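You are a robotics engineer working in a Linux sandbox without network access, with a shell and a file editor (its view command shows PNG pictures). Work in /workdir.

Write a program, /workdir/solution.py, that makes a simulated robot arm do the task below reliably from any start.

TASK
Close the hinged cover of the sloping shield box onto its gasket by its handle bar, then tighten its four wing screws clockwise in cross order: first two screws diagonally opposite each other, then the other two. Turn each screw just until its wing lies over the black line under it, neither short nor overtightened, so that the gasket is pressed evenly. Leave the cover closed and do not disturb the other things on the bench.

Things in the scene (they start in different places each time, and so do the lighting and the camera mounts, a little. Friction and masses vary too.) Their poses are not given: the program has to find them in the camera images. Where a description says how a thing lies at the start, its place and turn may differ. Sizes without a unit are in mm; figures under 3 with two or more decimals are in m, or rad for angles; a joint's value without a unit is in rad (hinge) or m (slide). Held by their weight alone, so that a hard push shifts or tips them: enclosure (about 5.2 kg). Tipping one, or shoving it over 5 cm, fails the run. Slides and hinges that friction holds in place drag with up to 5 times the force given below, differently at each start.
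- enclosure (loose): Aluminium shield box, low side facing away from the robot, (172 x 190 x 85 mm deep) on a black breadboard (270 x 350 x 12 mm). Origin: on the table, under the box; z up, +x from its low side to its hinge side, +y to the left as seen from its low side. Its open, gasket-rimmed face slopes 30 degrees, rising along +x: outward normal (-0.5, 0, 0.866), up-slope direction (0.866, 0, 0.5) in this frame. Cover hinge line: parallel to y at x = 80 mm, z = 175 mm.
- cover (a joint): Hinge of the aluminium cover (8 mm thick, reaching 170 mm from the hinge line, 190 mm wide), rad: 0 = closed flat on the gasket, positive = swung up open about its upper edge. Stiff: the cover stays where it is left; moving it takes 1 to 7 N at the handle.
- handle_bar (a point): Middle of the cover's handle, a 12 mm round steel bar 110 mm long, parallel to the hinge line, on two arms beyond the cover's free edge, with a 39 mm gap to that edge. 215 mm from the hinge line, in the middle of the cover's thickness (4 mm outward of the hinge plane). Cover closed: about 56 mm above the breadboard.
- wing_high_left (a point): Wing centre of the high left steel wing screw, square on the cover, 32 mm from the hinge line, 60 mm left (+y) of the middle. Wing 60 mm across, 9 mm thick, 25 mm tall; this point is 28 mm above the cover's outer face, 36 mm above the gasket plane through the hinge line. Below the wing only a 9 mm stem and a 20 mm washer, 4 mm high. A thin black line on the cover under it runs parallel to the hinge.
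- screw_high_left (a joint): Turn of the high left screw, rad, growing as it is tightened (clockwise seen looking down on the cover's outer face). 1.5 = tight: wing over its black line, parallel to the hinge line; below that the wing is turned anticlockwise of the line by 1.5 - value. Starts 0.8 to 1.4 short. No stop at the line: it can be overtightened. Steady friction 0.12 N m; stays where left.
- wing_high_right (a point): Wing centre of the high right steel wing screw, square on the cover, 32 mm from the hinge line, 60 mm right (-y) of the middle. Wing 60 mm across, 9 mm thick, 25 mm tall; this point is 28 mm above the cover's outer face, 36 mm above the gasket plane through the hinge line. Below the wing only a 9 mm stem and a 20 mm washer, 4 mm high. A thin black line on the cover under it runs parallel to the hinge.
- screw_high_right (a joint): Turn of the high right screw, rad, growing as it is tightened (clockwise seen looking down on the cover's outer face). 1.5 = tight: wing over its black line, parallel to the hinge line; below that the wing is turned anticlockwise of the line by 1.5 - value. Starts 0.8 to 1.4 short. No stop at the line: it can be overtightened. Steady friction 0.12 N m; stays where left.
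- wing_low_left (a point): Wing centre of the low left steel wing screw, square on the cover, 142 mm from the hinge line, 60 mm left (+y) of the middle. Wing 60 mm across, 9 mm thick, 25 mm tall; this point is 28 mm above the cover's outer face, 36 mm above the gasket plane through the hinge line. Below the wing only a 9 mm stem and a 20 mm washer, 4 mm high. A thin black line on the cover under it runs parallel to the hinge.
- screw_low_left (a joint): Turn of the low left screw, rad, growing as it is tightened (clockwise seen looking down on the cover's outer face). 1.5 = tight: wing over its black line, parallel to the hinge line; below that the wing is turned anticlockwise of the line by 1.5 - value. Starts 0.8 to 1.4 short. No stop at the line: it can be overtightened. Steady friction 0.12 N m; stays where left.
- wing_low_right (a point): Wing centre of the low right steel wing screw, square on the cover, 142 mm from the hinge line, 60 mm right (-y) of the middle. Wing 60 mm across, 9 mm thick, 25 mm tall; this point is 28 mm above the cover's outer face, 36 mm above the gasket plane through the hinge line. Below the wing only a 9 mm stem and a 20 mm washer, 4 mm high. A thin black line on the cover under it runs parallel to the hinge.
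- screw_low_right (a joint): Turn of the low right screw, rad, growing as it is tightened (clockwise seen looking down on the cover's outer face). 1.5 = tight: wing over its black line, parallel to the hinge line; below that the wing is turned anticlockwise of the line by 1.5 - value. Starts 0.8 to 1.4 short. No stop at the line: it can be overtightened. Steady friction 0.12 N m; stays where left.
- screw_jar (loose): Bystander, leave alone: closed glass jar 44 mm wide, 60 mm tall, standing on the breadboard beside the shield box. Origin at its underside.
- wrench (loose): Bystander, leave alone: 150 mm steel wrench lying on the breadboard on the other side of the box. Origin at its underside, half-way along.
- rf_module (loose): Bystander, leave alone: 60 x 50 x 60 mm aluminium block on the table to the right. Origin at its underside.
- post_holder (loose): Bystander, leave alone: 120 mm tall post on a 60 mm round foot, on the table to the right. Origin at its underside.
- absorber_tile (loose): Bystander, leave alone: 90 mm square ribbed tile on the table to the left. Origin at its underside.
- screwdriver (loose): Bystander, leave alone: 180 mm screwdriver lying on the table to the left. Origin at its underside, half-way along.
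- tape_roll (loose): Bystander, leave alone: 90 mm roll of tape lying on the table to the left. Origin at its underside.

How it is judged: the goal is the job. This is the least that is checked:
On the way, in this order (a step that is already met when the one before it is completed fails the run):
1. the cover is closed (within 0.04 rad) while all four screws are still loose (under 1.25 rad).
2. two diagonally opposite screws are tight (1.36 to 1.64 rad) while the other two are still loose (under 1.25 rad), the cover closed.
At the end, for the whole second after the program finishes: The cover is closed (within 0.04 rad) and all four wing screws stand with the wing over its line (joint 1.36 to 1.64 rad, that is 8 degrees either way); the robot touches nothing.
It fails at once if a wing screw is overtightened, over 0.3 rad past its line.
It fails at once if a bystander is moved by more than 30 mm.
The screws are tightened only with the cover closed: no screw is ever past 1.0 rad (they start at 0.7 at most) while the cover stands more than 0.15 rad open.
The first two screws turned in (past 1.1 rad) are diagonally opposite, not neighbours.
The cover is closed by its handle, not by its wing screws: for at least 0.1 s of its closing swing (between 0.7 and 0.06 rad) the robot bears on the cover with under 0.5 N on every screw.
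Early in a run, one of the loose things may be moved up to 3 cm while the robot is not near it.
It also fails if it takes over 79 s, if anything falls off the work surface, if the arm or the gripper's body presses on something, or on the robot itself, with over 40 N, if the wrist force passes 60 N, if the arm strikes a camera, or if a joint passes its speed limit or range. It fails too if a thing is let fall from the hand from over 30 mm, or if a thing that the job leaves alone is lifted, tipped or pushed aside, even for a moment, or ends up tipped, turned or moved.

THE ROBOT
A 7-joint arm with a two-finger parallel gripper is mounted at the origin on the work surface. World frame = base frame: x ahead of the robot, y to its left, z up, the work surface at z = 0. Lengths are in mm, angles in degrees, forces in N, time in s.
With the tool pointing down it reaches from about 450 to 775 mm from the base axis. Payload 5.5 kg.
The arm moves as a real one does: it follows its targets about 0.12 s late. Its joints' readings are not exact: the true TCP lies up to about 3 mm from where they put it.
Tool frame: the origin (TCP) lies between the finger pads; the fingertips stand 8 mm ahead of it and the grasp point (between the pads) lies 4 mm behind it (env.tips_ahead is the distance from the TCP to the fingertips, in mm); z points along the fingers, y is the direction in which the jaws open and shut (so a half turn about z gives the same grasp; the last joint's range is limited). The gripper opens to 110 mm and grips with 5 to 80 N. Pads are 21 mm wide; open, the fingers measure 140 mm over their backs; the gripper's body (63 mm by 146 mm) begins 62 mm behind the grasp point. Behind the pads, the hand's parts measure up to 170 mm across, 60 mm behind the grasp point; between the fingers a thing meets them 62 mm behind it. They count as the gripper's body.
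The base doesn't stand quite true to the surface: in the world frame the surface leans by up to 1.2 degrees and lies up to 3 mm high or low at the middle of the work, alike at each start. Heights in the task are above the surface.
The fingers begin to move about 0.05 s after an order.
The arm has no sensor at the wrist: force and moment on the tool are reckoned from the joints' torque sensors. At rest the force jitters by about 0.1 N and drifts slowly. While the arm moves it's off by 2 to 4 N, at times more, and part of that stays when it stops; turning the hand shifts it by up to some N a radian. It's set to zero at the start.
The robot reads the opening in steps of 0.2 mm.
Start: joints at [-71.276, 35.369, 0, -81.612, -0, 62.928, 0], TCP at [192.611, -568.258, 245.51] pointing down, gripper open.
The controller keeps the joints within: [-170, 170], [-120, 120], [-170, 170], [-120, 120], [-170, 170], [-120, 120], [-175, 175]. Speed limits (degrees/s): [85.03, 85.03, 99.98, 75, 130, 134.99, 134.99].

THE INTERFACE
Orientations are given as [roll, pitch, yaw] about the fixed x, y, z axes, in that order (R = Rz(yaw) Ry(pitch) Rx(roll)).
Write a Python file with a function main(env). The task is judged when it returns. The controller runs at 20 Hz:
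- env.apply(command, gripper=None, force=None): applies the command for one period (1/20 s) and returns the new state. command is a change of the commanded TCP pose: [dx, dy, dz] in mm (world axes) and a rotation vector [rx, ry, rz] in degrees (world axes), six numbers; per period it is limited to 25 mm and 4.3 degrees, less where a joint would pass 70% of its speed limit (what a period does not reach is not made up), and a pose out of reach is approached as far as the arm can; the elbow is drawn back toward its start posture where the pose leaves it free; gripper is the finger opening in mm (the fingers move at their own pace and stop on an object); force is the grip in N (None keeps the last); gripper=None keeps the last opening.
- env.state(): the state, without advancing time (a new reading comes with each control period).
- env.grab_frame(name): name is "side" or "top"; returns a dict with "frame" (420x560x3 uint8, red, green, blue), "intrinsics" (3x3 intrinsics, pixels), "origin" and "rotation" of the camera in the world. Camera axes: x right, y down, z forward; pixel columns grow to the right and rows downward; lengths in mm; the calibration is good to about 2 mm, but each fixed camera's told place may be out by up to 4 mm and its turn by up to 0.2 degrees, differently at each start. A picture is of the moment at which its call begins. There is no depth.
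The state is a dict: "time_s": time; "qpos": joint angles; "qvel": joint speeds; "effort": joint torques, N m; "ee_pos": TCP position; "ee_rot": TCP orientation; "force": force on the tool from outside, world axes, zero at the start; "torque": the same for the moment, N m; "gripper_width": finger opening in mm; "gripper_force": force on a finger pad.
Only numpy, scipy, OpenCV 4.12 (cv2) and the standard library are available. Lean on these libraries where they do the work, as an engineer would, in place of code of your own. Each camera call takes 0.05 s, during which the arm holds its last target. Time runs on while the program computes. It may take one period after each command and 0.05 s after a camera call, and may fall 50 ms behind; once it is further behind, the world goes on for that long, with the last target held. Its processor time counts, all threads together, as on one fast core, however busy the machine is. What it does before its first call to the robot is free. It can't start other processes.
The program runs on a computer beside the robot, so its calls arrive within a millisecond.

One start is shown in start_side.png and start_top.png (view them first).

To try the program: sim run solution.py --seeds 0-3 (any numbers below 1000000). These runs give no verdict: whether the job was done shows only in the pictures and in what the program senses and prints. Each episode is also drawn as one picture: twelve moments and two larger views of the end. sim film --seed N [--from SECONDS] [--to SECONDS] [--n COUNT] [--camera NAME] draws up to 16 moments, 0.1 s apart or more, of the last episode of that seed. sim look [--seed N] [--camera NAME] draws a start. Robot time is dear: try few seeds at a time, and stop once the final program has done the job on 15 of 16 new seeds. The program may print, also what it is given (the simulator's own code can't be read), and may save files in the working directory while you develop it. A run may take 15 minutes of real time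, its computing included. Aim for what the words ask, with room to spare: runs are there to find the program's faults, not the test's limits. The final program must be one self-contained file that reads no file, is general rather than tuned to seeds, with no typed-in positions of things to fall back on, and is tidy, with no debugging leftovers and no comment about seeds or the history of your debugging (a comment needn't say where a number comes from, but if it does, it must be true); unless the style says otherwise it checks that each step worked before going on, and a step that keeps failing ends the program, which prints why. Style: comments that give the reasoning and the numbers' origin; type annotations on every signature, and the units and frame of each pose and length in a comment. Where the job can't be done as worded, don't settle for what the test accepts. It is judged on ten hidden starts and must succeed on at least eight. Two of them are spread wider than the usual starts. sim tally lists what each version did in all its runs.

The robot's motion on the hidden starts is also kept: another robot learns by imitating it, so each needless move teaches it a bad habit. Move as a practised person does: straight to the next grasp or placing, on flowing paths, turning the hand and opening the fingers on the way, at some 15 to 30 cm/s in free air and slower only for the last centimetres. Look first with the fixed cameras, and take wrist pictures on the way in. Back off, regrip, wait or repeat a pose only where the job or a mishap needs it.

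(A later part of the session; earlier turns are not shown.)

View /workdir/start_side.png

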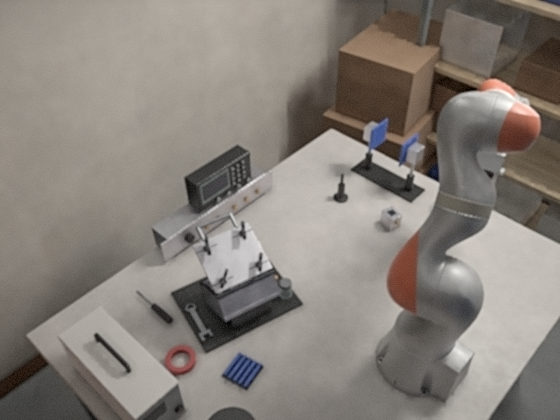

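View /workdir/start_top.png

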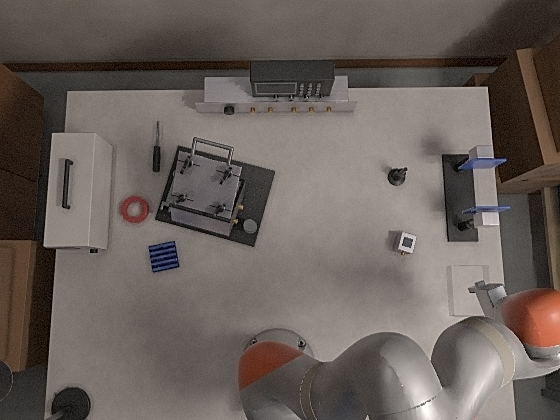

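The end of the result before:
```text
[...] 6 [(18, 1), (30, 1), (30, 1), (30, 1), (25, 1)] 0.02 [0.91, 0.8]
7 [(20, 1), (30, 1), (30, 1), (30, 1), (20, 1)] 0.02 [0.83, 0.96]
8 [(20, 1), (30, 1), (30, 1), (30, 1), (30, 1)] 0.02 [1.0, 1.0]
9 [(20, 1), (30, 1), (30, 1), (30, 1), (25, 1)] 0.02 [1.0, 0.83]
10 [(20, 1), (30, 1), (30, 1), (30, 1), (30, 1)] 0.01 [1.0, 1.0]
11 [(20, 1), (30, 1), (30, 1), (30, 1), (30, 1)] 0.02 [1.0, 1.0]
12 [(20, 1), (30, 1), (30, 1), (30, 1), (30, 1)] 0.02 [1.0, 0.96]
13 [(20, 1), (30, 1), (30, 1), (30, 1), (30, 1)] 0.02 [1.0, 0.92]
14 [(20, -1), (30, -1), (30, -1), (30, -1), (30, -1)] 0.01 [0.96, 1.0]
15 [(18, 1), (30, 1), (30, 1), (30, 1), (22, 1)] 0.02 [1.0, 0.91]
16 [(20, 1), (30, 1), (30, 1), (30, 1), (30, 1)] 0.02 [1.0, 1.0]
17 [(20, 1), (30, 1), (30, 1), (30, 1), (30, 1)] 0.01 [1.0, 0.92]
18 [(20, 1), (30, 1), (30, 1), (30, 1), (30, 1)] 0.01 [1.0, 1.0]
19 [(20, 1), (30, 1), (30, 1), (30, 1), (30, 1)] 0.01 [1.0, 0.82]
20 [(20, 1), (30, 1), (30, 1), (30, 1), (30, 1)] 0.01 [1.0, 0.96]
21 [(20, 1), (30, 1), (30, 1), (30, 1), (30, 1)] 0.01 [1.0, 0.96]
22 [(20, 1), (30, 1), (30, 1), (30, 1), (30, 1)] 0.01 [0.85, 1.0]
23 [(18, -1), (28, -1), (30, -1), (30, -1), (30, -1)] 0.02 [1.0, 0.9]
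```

```bash
cd /workdir; cat > lg.py <<'E'
import sys,pickle,glob,numpy as np
from full import *
f=sorted(glob.glob('data/r*.pkl'))[int(sys.argv[1])];d=pickle.load(open(f,'rb'))
t0,t1=map(float,sys.argv[2:4]);k=int(sys.argv[4]) if len(sys.argv)>4 else 1
p=d['s0']['ee_pos'].copy();R=Rotation.from_euler('xyz',d['s0']['ee_rot'],degrees=True)
v=lambda a,f='%6.1f':''.join(f%x for x in a)
for i,(n,c,g,fo,s) in enumerate(d['log']):
    p=p+c[:3];R=Rotation.from_rotvec(c[3:],degrees=True)*R;M=Rotation.from_euler('xyz',s['ee_rot'],degrees=True)
    if t0<=s['time_s']<=t1 and i%k==0:print('%5.2f %-6s v%4.0f'%(s['time_s'],n[:6],20*np.linalg.norm(c[:3])),'e',v(M.inv().apply(p-s['ee_pos'])),'r%4.1f'%np.degrees((R*M.inv()).magnitude()),'F',v(M.inv().apply(s['force'])),'Tz%5.2f'%M.inv().apply(s['torque'])[2],'w%5.1f g%3.0f'%(s['gripper_width'],s['gripper_force']),'q',v(s['qpos'][2:],'%5.0f'))
E
sim run dev.py --seeds 3; python3 lg.py -1 0 5 4;python3 lg.py -1 5 14
```

```text
seed 3: ran (26.26 s, 0.36 s of it while the program computed)
  peaks (forces smoothed over 0.04 s; joint_speed as a share of its limit): {'wrist_N': 22.78, 'joint_speed': 0.54}
  printed:
    Box(origin=array([ 5.56626013e+02, -6.85724957e+00,  4.85740108e-01]), angles=array([ 3.00467706e+00,  6.96152411e-03, -5.15480568e-05]), opening=np.float64(0.8946205242707373), bias=array([[-0.89547605,  0.48608426],
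           [ 0.23697927, -0.20893341]])) {'low left': 0.20999999999999952, 'high right': 0.3899999999999997, 'high left': 0.36999999999999966, 'low right': 0.5299999999999998} {'handle': (20, 1), 'low left': (30, 1), 'high right': (30, 1), 'high left': (30, 1), 'low right': (30, 1)}
    agreement 0.85
    correct 1.0 11.374
    closed at -11.7 drag 4.1 [ 2.8  0.3 -0.4]
    correct -1.2 10.648
    correct -0.3 8.712
    correct 1.0 8.712
    correct -0.6 8.712
    correct -0.3 8.712
    correct 0.6 8.712
    correct 0.3 8.712
    correct 0.0 8.712
    correct -0.6 8.712
    Done: cover closed and four wings turned onto their lines.
    time 22.9583
seed 3 drawn, picture: /workdir/pics/film_25_3.png
1 run
 0.51 follow v  10 e    0.2   0.3  -0.3 r 0.0 F   -0.2  -0.3   0.0 Tz-0.01 w110.6 g  0 q     0  -82   -0   63    0
 0.71 follow v 234 e    7.8  13.9 -10.6 r 0.6 F   -3.3  -2.8   3.6 Tz-0.01 w 47.2 g  0 q     0  -82   -0   63    1
 0.91 follow v 279 e   12.4  23.1 -13.0 r 2.3 F   -1.0  -2.0   2.1 Tz-0.05 w 36.1 g  0 q     1  -84   -1   65    2
 1.11 follow v 279 e   10.9  25.4 -10.6 r 3.6 F   -1.3   0.1   1.4 Tz 0.03 w 36.1 g  0 q     3  -87   -1   66    2
 1.31 follow v 279 e    7.8  27.2  -8.9 r 4.5 F   -0.6  -0.1   1.4 Tz 0.01 w 36.1 g  0 q     5  -89   -2   67    1
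 1.51 follow v 279 e    3.5  28.5  -7.4 r 5.3 F   -0.8  -2.5   0.8 Tz-0.07 w 36.1 g  0 q     7  -90   -3   68   -2
 1.71 follow v 279 e   -1.7  29.0  -6.3 r 5.9 F    0.6  -2.7   1.8 Tz-0.12 w 36.1 g  0 q    10  -90   -3   70   -6
 1.91 follow v 279 e   -7.6  28.3  -5.2 r 6.5 F    1.8  -1.7   1.4 Tz-0.08 w 36.1 g  0 q    13  -90   -4   71  -11
 2.11 follow v 279 e  -13.7  26.1  -4.0 r 7.1 F    2.4  -2.2   0.9 Tz-0.10 w 36.1 g  0 q    16  -88   -5   72  -17
 2.31 follow v 279 e  -19.6  22.3  -2.8 r 7.7 F    2.5  -1.5   2.2 Tz-0.08 w 36.1 g  0 q    18  -86   -6   73  -24
 2.51 follow v 264 e  -23.7  15.9  -1.4 r 7.9 F    3.1  -0.6   1.4 Tz-0.06 w 36.1 g  0 q    21  -83   -8   74  -32
 2.71 follow v 248 e  -25.4   8.7   0.3 r 8.0 F    3.2   0.8   1.5 Tz 0.00 w 36.1 g  0 q    23  -79  -10   76  -41
 2.91 follow v 238 e  -25.4   1.7   2.4 r 8.0 F    3.6   1.0   2.4 Tz-0.01 w 36.1 g  0 q    24  -75  -11   77  -50
 3.11 follow v 242 e  -24.4  -4.7   5.9 r 8.0 F    2.7   0.4   1.9 Tz-0.02 w 36.1 g  0 q    26  -71  -13   77  -61
 3.31 follow v 279 e  -22.0 -10.4  16.0 r 6.3 F    3.6   2.8  -1.0 Tz 0.08 w 36.1 g  0 q    26  -67  -16   78  -71
 3.56 follow v 221 e   -5.1  -3.3  21.0 r 0.2 F    1.2   2.6  -0.9 Tz 0.10 w 36.1 g  0 q    25  -65  -17   75  -75
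 3.76 follow v 105 e   -0.6  -0.5  13.3 r 0.0 F    1.1   1.7   2.2 Tz 0.06 w 36.1 g  0 q    23  -66  -16   71  -75
 3.96 follow v  59 e   -0.0  -0.0   7.2 r 0.0 F    0.9   2.1   1.1 Tz 0.08 w 36.1 g  0 q    21  -67  -15   69  -75
 4.16 follow v   3 e    0.0  -0.1   1.4 r 0.0 F    2.9   2.5   0.8 Tz 0.08 w 36.1 g  0 q    19  -68  -14   68  -76
 4.36 take_h v  10 e   -0.0  -0.6  -0.5 r 0.2 F    3.0  19.2   4.4 Tz 0.12 w 12.1 g  8 q    18  -68  -13   67  -77
 4.56 take_h v   0 e    0.0   0.1  -0.3 r 0.0 F    2.8   0.7   6.4 Tz 0.17 w 11.4 g 25 q    16  -68  -12   67  -77
 4.76 close_ v 109 e    0.0  -2.4   7.6 r 0.9 F    2.3   7.7  -2.8 Tz 0.20 w 11.4 g 25 q    15  -67  -11   67  -78
 4.96 close_ v 175 e    0.1  -3.7  18.0 r 2.2 F    0.8  -0.7  -3.7 Tz 0.13 w 11.4 g 25 q    14  -64  -10   70  -79
 5.01 close_ v 175 e    0.2  -3.3  18.5 r 2.3 F    0.5  -4.2  -4.7 Tz 0.06 w 11.4 g 25 q    14  -62  -10   71  -79
 5.06 close_ v 175 e    0.2  -2.9  18.7 r 2.3 F   -0.1  -6.2  -5.2 Tz 0.04 w 11.4 g 25 q    13  -61  -10   72  -79
 5.11 close_ v 175 e    0.2  -2.5  18.9 r 2.4 F   -0.2  -6.3  -5.5 Tz 0.08 w 11.1 g 25 q    13  -59  -10   73  -79
 5.16 close_ v 175 e    0.3  -2.1  19.0 r 2.4 F   -1.4  -6.6  -3.4 Tz 0.12 w 11.1 g 25 q    13  -58  -10   73  -80
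 5.21 close_ v 175 e    0.3  -1.7  19.0 r 2.4 F   -1.9  -7.1  -4.0 Tz 0.11 w 11.1 g 25 q    12  -57   -9   74  -80
 5.26 close_ v 175 e    0.3  -1.3  19.1 r 2.4 F   -1.9  -8.3  -4.0 Tz 0.09 w 11.1 g 25 q    12  -56   -9   75  -80
 5.31 close_ v 175 e    0.4  -0.9  19.1 r 2.4 F   -2.7  -9.1  -5.2 Tz 0.07 w 11.1 g 25 q    12  -54   -9   76  -80
 5.36 close_ v 175 e    0.4  -0.6  19.1 r 2.4 F   -2.6  -8.8  -3.5 Tz 0.08 w 11.1 g 25 q    11  -53   -9   77  -81
 5.41 close_ v 168 e    0.4  -0.2  18.8 r 2.3 F   -2.2  -9.1  -3.6 Tz 0.06 w 11.1 g 25 q    11  -52   -8   78  -81
 5.46 close_ v 150 e    0.4   0.1  17.6 r 2.2 F   -3.4  -9.5  -4.0 Tz 0.05 w 11.1 g 25 q    11  -51   -8   78  -81
 5.51 close_ v 133 e    0.4   0.3  16.1 r 2.0 F   -3.2  -8.5  -1.1 Tz 0.06 w 10.9 g 25 q    11  -50   -8   79  -81
 5.56 close_ v 119 e    0.3   0.5  14.5 r 1.8 F   -3.5  -7.6  -2.6 Tz 0.06 w 10.9 g 25 q    10  -49   -8   80  -81
 5.61 close_ v 106 e    0.3   0.6  12.9 r 1.6 F   -2.4  -6.9  -1.1 Tz 0.03 w 10.9 g 25 q    10  -49   -7   80  -81
 5.66 close_ v  95 e    0.3   0.6  11.5 r 1.4 F   -2.9  -5.0  -1.4 Tz 0.05 w 10.9 g 25 q    10  -48   -7   81  -82
 5.71 close_ v  84 e    0.3   0.7  10.3 r 1.3 F   -3.2  -5.1  -2.6 Tz 0.03 w 10.9 g 25 q    10  -48   -7   81  -82
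 5.76 close_ v  75 e    0.3   0.7   9.2 r 1.2 F   -2.5  -4.1  -2.3 Tz 0.03 w 10.9 g 25 q    10  -47   -7   82  -82
 5.81 close_ v  67 e    0.3   0.8   8.2 r 1.0 F   -2.3  -3.9  -2.6 Tz 0.03 w 10.9 g 25 q     9  -47   -7   82  -82
 5.86 close_ v  60 e    0.3   0.8   7.3 r 0.9 F   -1.5  -3.2  -0.7 Tz 0.04 w 10.9 g 25 q     9  -46   -6   82  -82
 5.91 close_ v  53 e    0.3   0.8   6.5 r 0.8 F   -2.2  -2.6   0.5 Tz 0.09 w 10.9 g 25 q     9  -46   -6   83  -82
 5.96 close_ v  49 e    0.4   0.8   5.9 r 0.8 F   -1.7  -4.4  -1.0 Tz 0.00 w 10.9 g 25 q     9  -46   -6   83  -82
 6.01 close_ v  49 e    0.4   0.8   5.6 r 0.7 F   -3.4  -3.2  -1.5 Tz 0.09 w 10.9 g 25 q     9  -46   -6   83  -82
 6.06 close_ v  49 e    0.3   0.8   5.5 r 0.7 F   -3.6  -2.7  -2.0 Tz 0.10 w 10.9 g 25 q     9  -46   -6   83  -82
 6.11 close_ v  47 e    0.3   0.9   5.3 r 0.7 F   -3.5  -3.5  -1.9 Tz 0.07 w 10.9 g 25 q     8  -45   -6   83  -82
 6.16 close_ v  41 e    0.2   0.9   4.9 r 0.6 F   -2.5  -4.3  -2.4 Tz 0.08 w 10.9 g 25 q     8  -45   -5   84  -82
 6.21 close_ v  30 e    0.3   0.8   4.2 r 0.6 F   -1.0  -4.8  -1.7 Tz 0.05 w 10.6 g 25 q     8  -45   -5   84  -83
 6.26 close_ v  39 e    0.3   0.8   4.2 r 0.6 F   -1.3  -4.8  -2.4 Tz 0.06 w 10.6 g 25 q     8  -45   -5   84  -83
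 6.31 close_ v  13 e    0.3   0.6   3.0 r 0.4 F   -1.4  -4.7  -2.3 Tz 0.03 w 10.6 g 25 q     8  -45   -5   84  -83
 6.36 close_ v  17 e    0.3   0.5   2.3 r 0.3 F   -1.5  -4.1  -1.1 Tz 0.04 w 10.6 g 25 q     8  -45   -5   84  -83
 6.41 close_ v  19 e    0.3   0.4   2.2 r 0.3 F   -1.8  -2.8  -2.0 Tz 0.06 w 10.6 g 25 q     7  -45   -5   84  -83
 6.46 close_ v  20 e    0.3   0.5   2.2 r 0.3 F   -1.8  -2.5  -2.7 Tz 0.07 w 10.6 g 25 q     7  -45   -4   84  -83
 6.51 close_ v  20 e    0.3   0.5   2.3 r 0.3 F   -1.7  -1.9  -2.8 Tz 0.07 w 10.6 g 25 q     7  -45   -4   84  -83
 6.56 close_ v  20 e    0.3   0.5   2.3 r 0.3 F   -1.9  -1.5  -2.8 Tz 0.09 w 10.6 g 25 q     7  -45   -4   84  -83
 6.61 close_ v  20 e    0.3   0.5   2.3 r 0.3 F   -2.7  -2.3  -2.9 Tz 0.07 w 10.6 g 25 q     7  -45   -4   84  -83
 6.66 close_ v  20 e    0.3   0.6   2.3 r 0.3 F   -2.4  -2.7  -2.8 Tz 0.08 w 10.6 g 25 q     7  -45   -4   84  -83
 6.71 close_ v  20 e    0.3   0.6   2.3 r 0.4 F   -2.1  -2.9  -2.5 Tz 0.08 w 10.6 g 25 q     7  -44   -4   84  -83
 6.76 close_ v  20 e    0.3   0.6   2.3 r 0.5 F   -1.7  -3.4  -2.5 Tz 0.06 w 10.6 g 25 q     6  -44   -4   85  -83
 6.81 close_ v  20 e    0.3   0.6   2.3 r 0.6 F   -1.6  -2.6  -1.6 Tz 0.09 w 10.6 g 25 q     6  -44   -4   85  -83
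 6.86 close_ v  20 e    0.3   0.6   2.3 r 0.6 F   -1.4  -2.2  -1.0 Tz 0.09 w 10.6 g 25 q     6  -44   -3   85  -83
 6.91 close_ v  20 e    0.3   0.6   2.3 r 0.6 F   -1.5  -2.1  -1.4 Tz 0.08 w 10.6 g 25 q     6  -44   -3   85  -83
 6.96 close_ v  20 e    0.3   0.6   2.3 r 0.6 F   -1.2  -1.6  -0.8 Tz 0.10 w 10.6 g 25 q     6  -43   -3   86  -83
 7.01 close_ v  20 e    0.3   0.6   2.3 r 0.6 F   -0.6  -1.4  -1.4 Tz 0.07 w 10.6 g 25 q     6  -43   -3   86  -83
 7.06 close_ v  20 e    0.3   0.6   2.3 r 0.6 F   -0.3  -1.8  -2.0 Tz 0.07 w 10.6 g 25 q     6  -43   -3   86  -83
 7.11 close_ v  20 e    0.3   0.6   2.3 r 0.6 F    0.4  -1.2  -1.6 Tz 0.05 w 10.6 g 25 q     6  -43   -3   87  -84
 7.16 close_ v  20 e    0.3   0.6   2.3 r 0.6 F   -0.6  -1.6  -1.8 Tz 0.05 w 10.6 g 25 q     6  -42   -3   87  -84
 7.21 close_ v  20 e    0.3   0.5   2.3 r 0.6 F   -1.5  -2.2  -2.2 Tz 0.01 w 10.6 g 25 q     6  -42   -3   87  -84
 7.26 close_ v  20 e    0.3   0.5   2.3 r 0.6 F   -0.5  -1.9  -1.8 Tz 0.03 w 10.6 g 25 q     5  -42   -3   87  -84
 7.31 close_ v  20 e    0.3   0.5   2.3 r 0.6 F   -0.8  -1.0  -0.5 Tz 0.04 w 10.6 g 25 q     5  -42   -2   88  -84
 7.36 close_ v  20 e    0.3   0.5   2.3 r 0.6 F   -0.6  -0.7  -0.7 Tz 0.04 w 10.6 g 25 q     5  -41   -2   88  -84
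 7.41 close_ v  20 e    0.3   0.5   2.3 r 0.6 F   -1.5  -0.4  -1.0 Tz 0.06 w 10.6 g 25 q     5  -41   -2   88  -84
 7.46 close_ v  19 e    0.3   0.5   2.4 r 0.6 F   -0.7   1.7 -17.0 Tz 0.06 w 10.6 g 24 q     5  -41   -2   89  -84
 7.51 let_go v   0 e    0.3   0.5   2.2 r 0.4 F   -0.4   3.0 -27.0 Tz 0.06 w 10.6 g 24 q     5  -40   -2   89  -84
 7.56 let_go v   0 e    0.1   0.2   1.0 r 0.2 F    3.2   1.0   2.4 Tz 0.02 w 19.8 g  0 q     5  -40   -2   89  -84
 7.61 follow v   8 e    0.0   0.0  -0.2 r 0.1 F    3.4   0.9   1.6 Tz 0.02 w 30.2 g  0 q     5  -40   -2   89  -84
 7.66 follow v  36 e    0.0  -0.2  -2.0 r 0.0 F    3.1   1.0   1.6 Tz 0.02 w 34.1 g  0 q     5  -40   -2   89  -84
 7.71 follow v  83 e    0.0  -0.6  -5.3 r 0.0 F    2.7   1.4   2.3 Tz 0.03 w 35.3 g  0 q     5  -40   -2   90  -84
 7.76 follow v 133 e    0.0  -1.0  -9.8 r 0.0 F    2.4   1.8   4.3 Tz 0.04 w 35.8 g  0 q     5  -40   -2   90  -84
 7.81 follow v 173 e    0.1  -1.4 -14.3 r 0.0 F    2.8   1.2   4.7 Tz 0.02 w 35.8 g  0 q     4  -39   -2   91  -84
 7.86 follow v 196 e    0.4  -1.4 -17.8 r 0.0 F    2.7   1.5   4.2 Tz 0.03 w 36.1 g  0 q     4  -38   -2   92  -84
 7.91 follow v 210 e    1.0  -0.8 -20.3 r 0.1 F    3.2   0.9   3.8 Tz 0.02 w 36.1 g  0 q     4  -36   -2   93  -84
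 7.96 follow v 226 e    2.3   0.7 -22.1 r 1.5 F    1.6   1.1   3.4 Tz 0.07 w 36.1 g  0 q     4  -34   -1   94  -84
 8.01 follow v 201 e    4.1   3.2 -21.3 r 4.3 F    1.6   0.6   1.6 Tz 0.06 w 36.1 g  0 q     4  -32   -2   96  -85
 8.06 follow v 136 e    5.0   4.9 -16.9 r 6.0 F    2.7   1.4   0.6 Tz 0.09 w 36.1 g  0 q     4  -31   -2   98  -87
 8.11 follow v 113 e    5.0   6.1 -12.6 r 6.7 F    3.1   2.0  -0.4 Tz 0.08 w 36.1 g  0 q     5  -29   -2   99  -90
 8.16 follow v 102 e    4.6   6.8  -9.5 r 7.1 F    2.4   0.1   1.5 Tz 0.00 w 36.1 g  0 q     5  -29   -2  100  -93
 8.21 follow v  96 e    4.2   7.3  -7.4 r 7.2 F    2.6   1.6   1.9 Tz 0.05 w 36.1 g  0 q     5  -28   -3  101  -96
 8.26 follow v  93 e    3.8   7.7  -6.0 r 7.3 F    2.3   1.6   1.4 Tz 0.04 w 36.1 g  0 q     6  -28   -3  102 -100
 8.31 follow v  91 e    3.3   8.0  -5.1 r 7.3 F    2.9   2.2   0.8 Tz 0.06 w 36.1 g  0 q     6  -29   -3  102 -103
 8.36 follow v  89 e    2.8   8.3  -4.3 r 7.3 F    2.4   1.3   1.1 Tz 0.03 w 36.1 g  0 q     6  -29   -4  102 -107
 8.41 follow v  88 e    2.2   8.5  -3.6 r 7.3 F    3.0   1.4   1.4 Tz 0.04 w 36.1 g  0 q     7  -29   -4  103 -110
 8.46 follow v  87 e    1.7   8.7  -3.1 r 7.3 F    1.4   2.3   2.5 Tz 0.08 w 36.1 g  0 q     7  -30   -4  103 -114
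 8.51 follow v  86 e    1.2   8.8  -2.6 r 7.3 F    2.2   1.6   2.9 Tz 0.05 w 36.1 g  0 q     7  -30   -5  103 -117
 8.56 follow v  86 e    0.6   8.9  -2.2 r 7.3 F    2.2   0.9   2.1 Tz 0.02 w 36.1 g  0 q     8  -31   -5  103 -121
 8.61 follow v  85 e    0.0   8.9  -1.8 r 7.3 F    2.3   1.2   2.1 Tz 0.05 w 36.1 g  0 q     8  -32   -5  103 -124
 8.66 follow v  84 e   -0.5   8.9  -1.4 r 7.3 F    1.5   1.8   1.5 Tz 0.06 w 36.1 g  0 q     8  -32   -5  103 -128
 8.71 follow v  84 e   -1.1   8.9  -0.9 r 7.3 F    0.8   2.2   1.5 Tz 0.09 w 36.1 g  0 q     9  -33   -6  103 -131
 8.76 follow v  83 e   -1.6   8.8  -0.5 r 7.3 F    1.8   1.6   1.9 Tz 0.06 w 36.1 g  0 q     9  -34   -6  103 -135
 8.81 follow v  83 e   -2.1   8.6   0.1 r 7.3 F    2.2   2.3   1.2 Tz 0.06 w 36.1 g  0 q     9  -35   -6  103 -138
 8.86 follow v  84 e   -2.6   8.5   0.8 r 7.3 F    2.2   2.2   2.2 Tz 0.07 w 36.1 g  0 q     9  -35   -7  103 -142
 8.91 follow v  87 e   -3.2   8.3   1.8 r 7.3 F    0.7   3.0   1.5 Tz 0.11 w 36.1 g  0 q    10  -36   -7  103 -145
 8.96 follow v  97 e   -3.7   8.1   3.4 r 7.3 F    1.9   2.5   1.0 Tz 0.09 w 36.1 g  0 q    10  -37   -7  103 -149
 9.01 follow v 120 e   -4.1   7.7   6.5 r 6.8 F    2.2   2.7  -0.1 Tz 0.08 w 36.1 g  0 q    10  -38   -8  103 -152
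 9.06 follow v 105 e   -3.5   5.7   8.7 r 4.5 F    0.2   2.3   0.2 Tz 0.04 w 36.1 g  0 q    11  -40   -8  102 -155
 9.11 follow v  88 e   -2.5   3.5   9.2 r 2.2 F    1.3   3.5   1.0 Tz 0.09 w 36.1 g  0 q    11  -41   -8  102 -157
 9.16 follow v  74 e   -1.5   1.9   8.6 r 1.0 F    0.6   4.5   2.5 Tz 0.13 w 36.1 g  0 q    11  -42   -8  101 -159
 9.21 follow v  68 e   -0.8   1.0   8.0 r 0.5 F    0.2   4.1   2.0 Tz 0.13 w 36.1 g  0 q    11  -43   -8  100 -159
 9.26 follow v  66 e   -0.4   0.5   7.5 r 0.2 F    0.3   4.1   1.3 Tz 0.16 w 36.1 g  0 q    11  -44   -8   99 -160
 9.31 follow v  57 e   -0.2   0.3   6.8 r 0.1 F    0.5   2.5   1.8 Tz 0.08 w 36.1 g  0 q    10  -45   -8   99 -160
 9.36 follow v  43 e   -0.1   0.2   5.7 r 0.0 F    0.6   3.1   2.8 Tz 0.13 w 36.1 g  0 q    10  -46   -8   98 -160
 9.41 follow v  26 e   -0.0   0.1   4.2 r 0.0 F    1.9   3.2   2.7 Tz 0.11 w 36.1 g  0 q    10  -46   -7   98 -160
 9.46 follow v  11 e    0.0   0.0   2.6 r 0.0 F    0.8   3.3   2.5 Tz 0.11 w 36.1 g  0 q    10  -47   -7   98 -160
 9.51 follow v   2 e    0.0  -0.0   1.4 r 0.0 F    1.3   3.0   1.3 Tz 0.13 w 36.1 g  0 q    10  -47   -7   97 -160
 9.56 take_h v   0 e    0.0  -0.0   0.6 r 0.0 F    1.3   3.3   0.8 Tz 0.12 w 36.1 g  0 q    10  -47   -7   97 -160
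 9.61 take_h v   0 e    0.0  -0.0   0.2 r 0.0 F    1.0   3.2   1.1 Tz 0.13 w 26.9 g  0 q     9  -47   -7   97 -160
 9.66 take_h v   0 e    0.0   0.3   0.1 r 0.0 F    1.1 -15.1   4.4 Tz 0.04 w 15.5 g  8 q     9  -47   -7   97 -160
 9.71 take_h v  10 e    0.0   0.1  -0.2 r 0.1 F    5.8  15.3   4.5 Tz 0.17 w  9.0 g  8 q     9  -47   -7   97 -160
 9.76 take_h v   6 e   -0.0   0.1  -0.2 r 0.0 F    2.3   2.7   4.8 Tz 0.17 w  9.2 g  8 q     9  -47   -7   97 -160
 9.81 take_h v   0 e   -0.0   0.1  -0.2 r 0.0 F    2.1   3.3   4.7 Tz 0.16 w  9.2 g  8 q     9  -47   -6   97 -160
 9.86 take_h v   0 e   -0.0   0.1  -0.2 r 0.0 F    1.8   2.3   5.1 Tz 0.24 w  8.7 g 60 q     9  -47   -6   97 -160
 9.91 tighte v   0 e   -0.0   0.1  -0.2 r 0.1 F    1.9   1.9   4.8 Tz 0.25 w  8.7 g 60 q     9  -47   -6   97 -160
 9.96 tighte v   0 e   -0.0   0.1  -0.2 r 0.5 F    1.7   1.9   4.9 Tz 0.18 w  8.7 g 60 q     8  -47   -6   97 -160
10.01 tighte v   0 e   -0.0   0.1  -0.2 r 1.5 F    1.9   2.0   4.5 Tz-0.04 w  8.7 g 60 q     8  -47   -6   97 -160
10.06 tighte v   0 e   -0.0   0.1  -0.2 r 2.8 F    1.8   1.6   5.5 Tz-0.06 w  8.7 g 60 q     8  -47   -6   97 -160
10.11 tighte v   0 e   -0.0   0.1  -0.2 r 4.1 F    2.2   1.7   5.3 Tz-0.09 w  8.7 g 60 q     8  -47   -5   97 -159
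10.16 tighte v   0 e   -0.0   0.1  -0.2 r 5.3 F    2.5   2.9   4.0 Tz-0.04 w  8.7 g 60 q     7  -47   -5   97 -157
10.21 tighte v   0 e   -0.0   0.0  -0.2 r 6.0 F    2.5   3.6   6.0 Tz-0.05 w  8.7 g 60 q     7  -47   -5   97 -155
10.26 tighte v   0 e   -0.0   0.0  -0.2 r 6.3 F    3.9   4.9   5.7 Tz-0.03 w  8.7 g 60 q     6  -47   -4   97 -152
10.31 tighte v   0 e   -0.0  -0.0  -0.2 r 6.4 F    2.6   4.1   6.3 Tz-0.07 w  8.7 g 60 q     5  -47   -3   97 -150
10.36 tighte v   0 e   -0.0  -0.1  -0.2 r 6.5 F    3.5   5.3   6.0 Tz-0.05 w  8.7 g 60 q     4  -47   -3   97 -147
10.41 tighte v   0 e   -0.0  -0.1  -0.2 r 6.5 F    2.1   4.1   6.8 Tz-0.10 w  8.7 g 60 q     4  -47   -2   97 -144
10.46 tighte v   0 e   -0.0  -0.2  -0.2 r 6.5 F    1.4   7.5   5.8 Tz-0.01 w  8.7 g 60 q     3  -47   -2   97 -141
10.51 tighte v   0 e   -0.0  -0.2  -0.2 r 6.5 F    2.0   6.9   4.6 Tz-0.05 w  8.7 g 60 q     2  -47   -1   97 -138
10.56 tighte v   0 e   -0.0  -0.2  -0.2 r 6.5 F    2.7   6.1   5.8 Tz-0.10 w  8.7 g 60 q     2  -47   -1   97 -136
10.61 tighte v   0 e   -0.1  -0.2  -0.2 r 6.5 F    3.1   6.5   5.3 Tz-0.11 w  8.7 g 60 q     1  -47   -0   97 -133
10.66 tighte v   0 e   -0.1  -0.3  -0.2 r 6.5 F    4.0   6.6   5.3 Tz-0.14 w  8.7 g 60 q     0  -47    0   97 -130
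10.71 tighte v   1 e   -0.1  -0.3  -0.2 r 6.5 F    4.6   8.0   5.4 Tz-0.12 w  8.7 g 60 q    -0  -47    1   97 -127
10.76 tighte v   1 e   -0.0  -0.3  -0.2 r 6.5 F    3.7   8.2   5.6 Tz-0.12 w  8.7 g 60 q    -1  -47    1   97 -124
10.81 tighte v   1 e   -0.0  -0.3  -0.3 r 6.5 F    4.2   8.8   5.1 Tz-0.11 w  8.7 g 60 q    -1  -47    2   97 -121
10.86 tighte v   2 e   -0.0  -0.2  -0.2 r 6.5 F    3.3   8.1   4.0 Tz-0.12 w  8.7 g 60 q    -2  -47    2   97 -119
10.91 tighte v   2 e   -0.1  -0.2  -0.2 r 6.5 F    3.1   8.5   4.6 Tz-0.09 w  8.7 g 60 q    -2  -47    3   97 -116
10.96 tighte v   2 e   -0.1  -0.2  -0.2 r 6.5 F    3.7   7.3   6.2 Tz-0.15 w  8.7 g 60 q    -3  -47    3   97 -113
11.01 tighte v   1 e   -0.2  -0.2  -0.3 r 6.5 F    5.3   5.7   5.4 Tz-0.18 w  8.7 g 60 q    -4  -47    3   97 -110
11.06 tighte v   1 e   -0.2  -0.2  -0.2 r 6.5 F    5.1   7.4   5.0 Tz-0.09 w  8.7 g 60 q    -4  -47    4   97 -107
11.11 tighte v   2 e   -0.2  -0.2  -0.3 r 6.4 F    5.7   5.9   5.5 Tz-0.15 w  8.7 g 60 q    -5  -47    4   97 -104
11.16 tighte v   1 e   -0.2  -0.1  -0.3 r 6.0 F    5.9   5.7   5.9 Tz-0.14 w  8.7 g 60 q    -5  -47    5   97 -101
11.21 tighte v   1 e   -0.2  -0.1  -0.2 r 5.1 F    6.4   5.3   5.5 Tz-0.14 w  8.7 g 60 q    -5  -47    5   97  -99
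11.26 tighte v   1 e   -0.2  -0.1  -0.3 r 3.8 F    5.9   5.2   7.2 Tz-0.12 w  8.7 g 60 q    -6  -47    5   97  -96
11.31 tighte v   1 e   -0.2  -0.1  -0.3 r 2.4 F    6.6   3.9   7.0 Tz-0.15 w  8.7 g 60 q    -6  -47    5   97  -95
11.36 tighte v   0 e   -0.2  -0.1  -0.3 r 1.3 F    5.6   4.2   6.8 Tz-0.11 w  8.7 g 60 q    -6  -47    5   97  -93
11.41 tighte v   1 e   -0.2  -0.1  -0.3 r 0.6 F    6.3   3.8   6.7 Tz-0.12 w  8.7 g 60 q    -6  -47    5   97  -93
11.46 tighte v   0 e   -0.2  -0.1  -0.3 r 0.3 F    6.2   3.1   7.3 Tz-0.12 w  8.7 g 60 q    -6  -47    5   97  -92
11.51 tighte v   0 e   -0.2  -0.1  -0.2 r 0.1 F    6.1   3.0   7.6 Tz-0.14 w  8.7 g 60 q    -6  -47    5   97  -92
11.56 let_go v   0 e   -0.2  -0.1  -0.3 r 0.1 F    6.2   2.6   7.7 Tz-0.11 w  8.7 g 60 q    -6  -47    5   97  -92
11.61 let_go v   0 e   -0.1  -0.0  -0.1 r 0.0 F    2.0   1.3   2.7 Tz 0.04 w 17.9 g  0 q    -6  -47    5   97  -92
11.66 follow v   8 e   -0.0  -0.0  -0.4 r 0.0 F    2.1   1.6   2.9 Tz 0.05 w 29.5 g  0 q    -6  -47    5   97  -92
11.71 follow v  36 e   -0.0  -0.0  -2.0 r 0.0 F    2.1   1.9   3.5 Tz 0.05 w 33.6 g  0 q    -5  -47    5   97  -92
11.76 follow v  84 e   -0.0  -0.0  -5.4 r 0.0 F    2.6   1.4   4.4 Tz 0.04 w 35.1 g  0 q    -5  -47    5   97  -92
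11.81 follow v 144 e   -0.3   0.3 -10.3 r 0.0 F    2.8   1.4   5.6 Tz 0.04 w 35.8 g  0 q    -5  -47    5   97  -92
11.86 follow v 223 e   -2.7   2.4 -16.6 r 0.2 F    2.8   0.2   6.0 Tz 0.04 w 35.8 g  0 q    -5  -46    5   98  -92
11.91 follow v 240 e   -8.2   7.4 -17.7 r 3.1 F    4.1  -2.2   4.4 Tz 0.01 w 36.1 g  0 q    -5  -45    4   99  -92
11.96 follow v 193 e  -11.8  10.3 -13.3 r 5.6 F    4.6  -0.9   0.4 Tz 0.05 w 36.1 g  0 q    -4  -44    4  100  -92
12.01 follow v 181 e  -13.8  11.0  -8.8 r 6.9 F    3.2   1.4   0.7 Tz 0.08 w 36.1 g  0 q    -4  -44    4  101  -94
12.06 follow v 178 e  -14.9  10.8  -5.7 r 7.4 F    4.2   0.9   0.4 Tz 0.02 w 36.1 g  0 q    -3  -45    4  101  -97
12.11 follow v 178 e  -15.8  10.0  -3.7 r 7.7 F    2.5   0.3   0.2 Tz 0.00 w 36.1 g  0 q    -2  -46    3  101  -99
12.16 follow v 179 e  -16.6   9.1  -2.5 r 7.8 F    3.3   0.8   1.4 Tz 0.01 w 36.1 g  0 q    -1  -47    3  100 -102
12.21 follow v 179 e  -17.3   8.1  -1.6 r 7.8 F    2.5   2.7   2.0 Tz 0.08 w 36.1 g  0 q    -0  -49    2  100 -105
12.26 follow v 179 e  -17.8   7.0  -1.0 r 7.9 F    3.7   2.3  -0.1 Tz 0.08 w 36.1 g  0 q     1  -50    2  100 -108
12.31 follow v 180 e  -18.3   5.9  -0.5 r 7.9 F    3.6   1.9   2.2 Tz 0.06 w 36.1 g  0 q     1  -51    1   99 -111
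12.36 follow v 180 e  -18.6   4.7  -0.0 r 7.9 F    2.8   3.3   1.6 Tz 0.12 w 36.1 g  0 q     2  -53    1   99 -113
12.41 follow v 179 e  -18.9   3.5   0.4 r 7.9 F    3.2   2.9   1.6 Tz 0.09 w 36.1 g  0 q     3  -54    1   98 -116
12.46 follow v 179 e  -19.0   2.3   0.9 r 7.9 F    3.1   2.1   2.7 Tz 0.07 w 36.1 g  0 q     4  -55    1   98 -119
12.51 follow v 178 e  -19.0   1.0   1.4 r 7.9 F    1.9   2.6   2.5 Tz 0.10 w 36.1 g  0 q     5  -57    0   97 -122
12.56 follow v 178 e  -19.0  -0.2   2.1 r 7.9 F    2.9   1.7   1.2 Tz 0.05 w 36.1 g  0 q     6  -58   -0   97 -125
12.61 follow v 179 e  -18.8  -1.4   3.0 r 7.9 F    3.5   2.4   2.6 Tz 0.08 w 36.1 g  0 q     7  -59   -0   96 -127
12.66 follow v 182 e  -18.5  -2.6   4.4 r 7.8 F    2.5   4.0   1.6 Tz 0.14 w 36.1 g  0 q     8  -60   -1   96 -130
12.71 follow v 158 e  -16.7  -3.4   6.2 r 7.0 F    2.5   3.3   1.2 Tz 0.11 w 36.1 g  0 q     9  -62   -1   95 -133
12.76 follow v 130 e  -13.3  -3.5   7.8 r 5.4 F    0.4   3.0   0.6 Tz 0.11 w 36.1 g  0 q     9  -63   -1   95 -135
12.81 follow v 108 e   -9.4  -2.8   9.0 r 3.3 F   -0.9   2.9  -0.3 Tz 0.11 w 36.1 g  0 q    10  -64   -1   94 -137
12.86 follow v  89 e   -5.9  -1.9   9.2 r 1.6 F   -0.1   1.8   1.6 Tz 0.09 w 36.1 g  0 q    10  -65   -1   93 -139
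12.91 follow v  75 e   -3.4  -1.1   8.6 r 0.7 F    1.8   2.4   2.0 Tz 0.09 w 36.1 g  0 q    10  -66   -1   93 -139
12.96 follow v  69 e   -1.9  -0.7   8.0 r 0.3 F    2.1   2.5   1.9 Tz 0.08 w 36.1 g  0 q    10  -67   -1   92 -140
13.01 follow v  66 e   -1.0  -0.3   7.5 r 0.1 F    1.2   2.7   2.1 Tz 0.10 w 36.1 g  0 q    10  -68   -1   91 -140
13.06 follow v  58 e   -0.5  -0.1   6.8 r 0.1 F    0.8   2.3   2.0 Tz 0.11 w 36.1 g  0 q    10  -69   -1   91 -140
13.11 follow v  43 e   -0.2  -0.1   5.7 r 0.0 F    1.2   3.3   1.9 Tz 0.12 w 36.1 g  0 q    10  -69   -1   90 -140
13.16 follow v  26 e   -0.1  -0.0   4.2 r 0.0 F    1.3   3.0   2.3 Tz 0.12 w 36.1 g  0 q    10  -69   -0   90 -140
13.21 follow v  11 e   -0.0  -0.0   2.7 r 0.0 F    1.3   2.6   1.7 Tz 0.11 w 36.1 g  0 q    10  -70   -0   90 -140
13.26 follow v   3 e   -0.0  -0.0   1.4 r 0.0 F    1.8   3.7   2.4 Tz 0.14 w 36.1 g  0 q    10  -70   -0   89 -140
13.31 take_h v   0 e    0.0  -0.0   0.6 r 0.0 F    1.1   2.8   2.1 Tz 0.11 w 36.1 g  0 q     9  -70   -0   89 -140
13.36 take_h v   0 e    0.0  -0.0   0.2 r 0.0 F    1.7   2.7   2.3 Tz 0.09 w 26.9 g  0 q     9  -70   -0   89 -140
13.41 take_h v   0 e    0.0   0.0   0.1 r 0.0 F    3.6 -19.8   1.9 Tz 0.19 w 12.6 g  9 q     9  -70    0   89 -140
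13.46 take_h v  13 e    0.0   0.1  -0.0 r 0.1 F    3.3   2.8   9.6 Tz 0.23 w  9.2 g  8 q     9  -70    0   89 -140
13.51 take_h v   0 e    0.0  -0.1  -0.1 r 0.0 F    1.8  -0.7   4.9 Tz 0.19 w  9.2 g  8 q     9  -70    0   89 -140
13.56 take_h v   1 e    0.0  -0.1  -0.1 r 0.0 F    1.9   1.5   5.0 Tz 0.20 w  9.2 g  8 q     9  -70    0   89 -140
13.61 take_h v   0 e   -0.0  -0.0  -0.1 r 0.0 F    1.9   2.1   5.4 Tz 0.31 w  8.7 g 60 q     9  -70    0   89 -140
13.66 tighte v   0 e   -0.0  -0.0  -0.1 r 0.1 F    1.7   2.4   5.2 Tz 0.30 w  8.7 g 60 q     8  -70    0   89 -140
13.71 tighte v   0 e   -0.0  -0.0  -0.1 r 0.5 F    1.9   2.8   5.4 Tz 0.25 w  8.7 g 60 q     8  -70    1   89 -140
13.76 tighte v   0 e   -0.0  -0.0  -0.1 r 1.4 F    1.2   3.3   5.6 Tz 0.01 w  8.7 g 60 q     8  -70    1   89 -140
13.81 tighte v   0 e   -0.0  -0.0  -0.1 r 2.7 F    1.3   3.5   4.7 Tz-0.24 w  8.7 g 60 q     8  -70    1   89 -140
13.86 tighte v   0 e   -0.0  -0.0  -0.1 r 4.1 F    2.3   3.0   5.3 Tz-0.25 w  8.7 g 60 q     8  -70    1   89 -139
13.91 tighte v   0 e   -0.0  -0.0  -0.1 r 5.2 F    1.4   3.2   5.4 Tz-0.22 w  8.7 g 60 q     7  -70    1   89 -137
13.96 tighte v   0 e   -0.0   0.0  -0.2 r 5.9 F    1.9   3.1   3.7 Tz-0.22 w  8.7 g 60 q     6  -70    2   89 -135
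```

View /workdir/pics/film_25_3.png

```bash
cd /workdir; sim film --seed 3 --from 3.8 --to 11.5 --n 12
```

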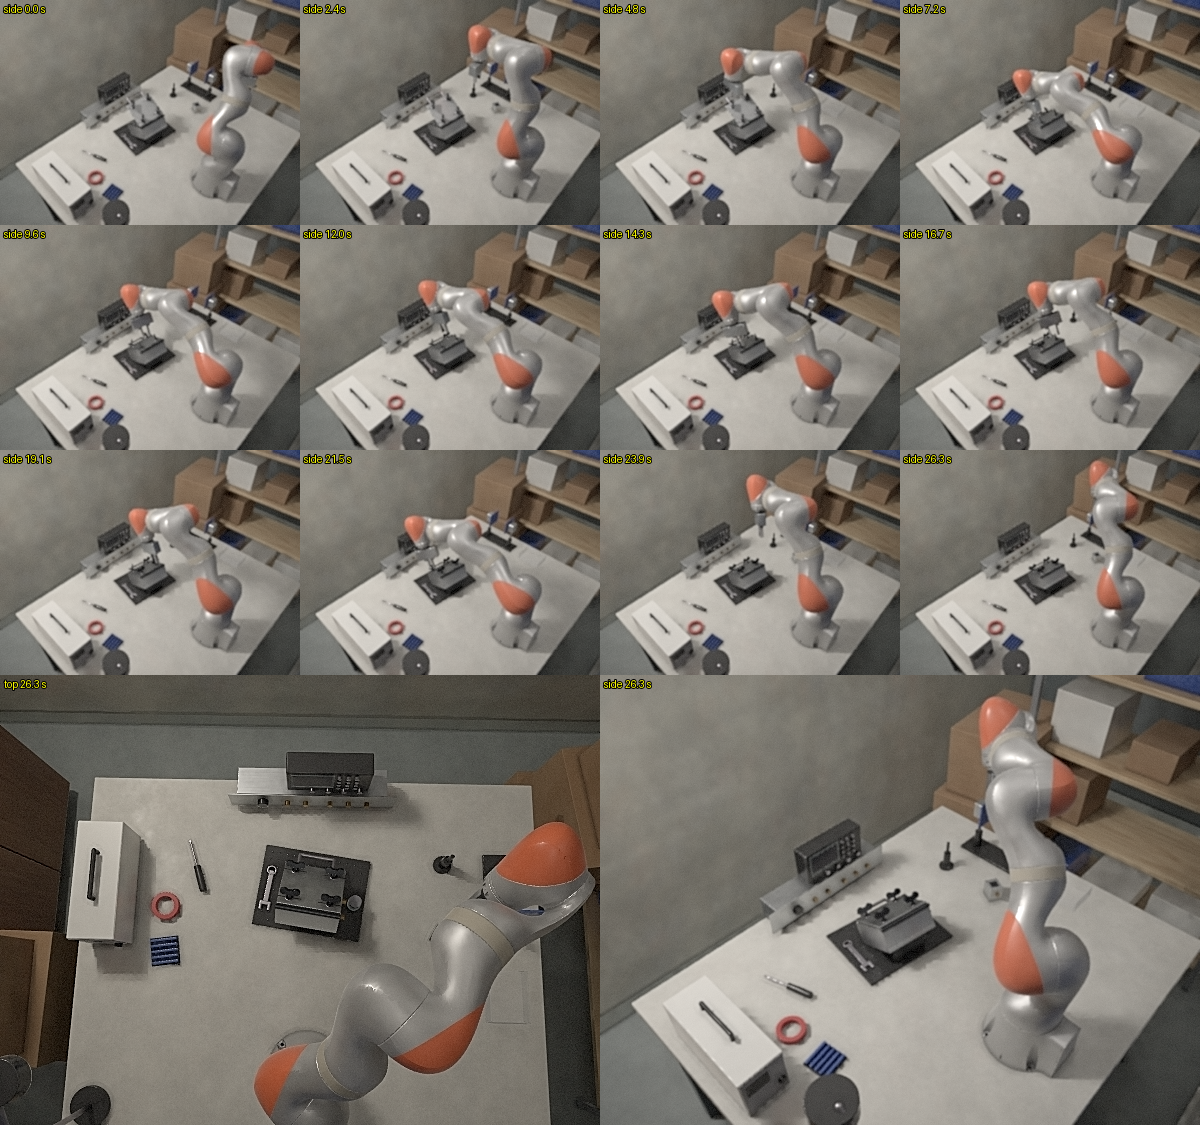

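```text
picture: /workdir/pics/part_0_3.png
```

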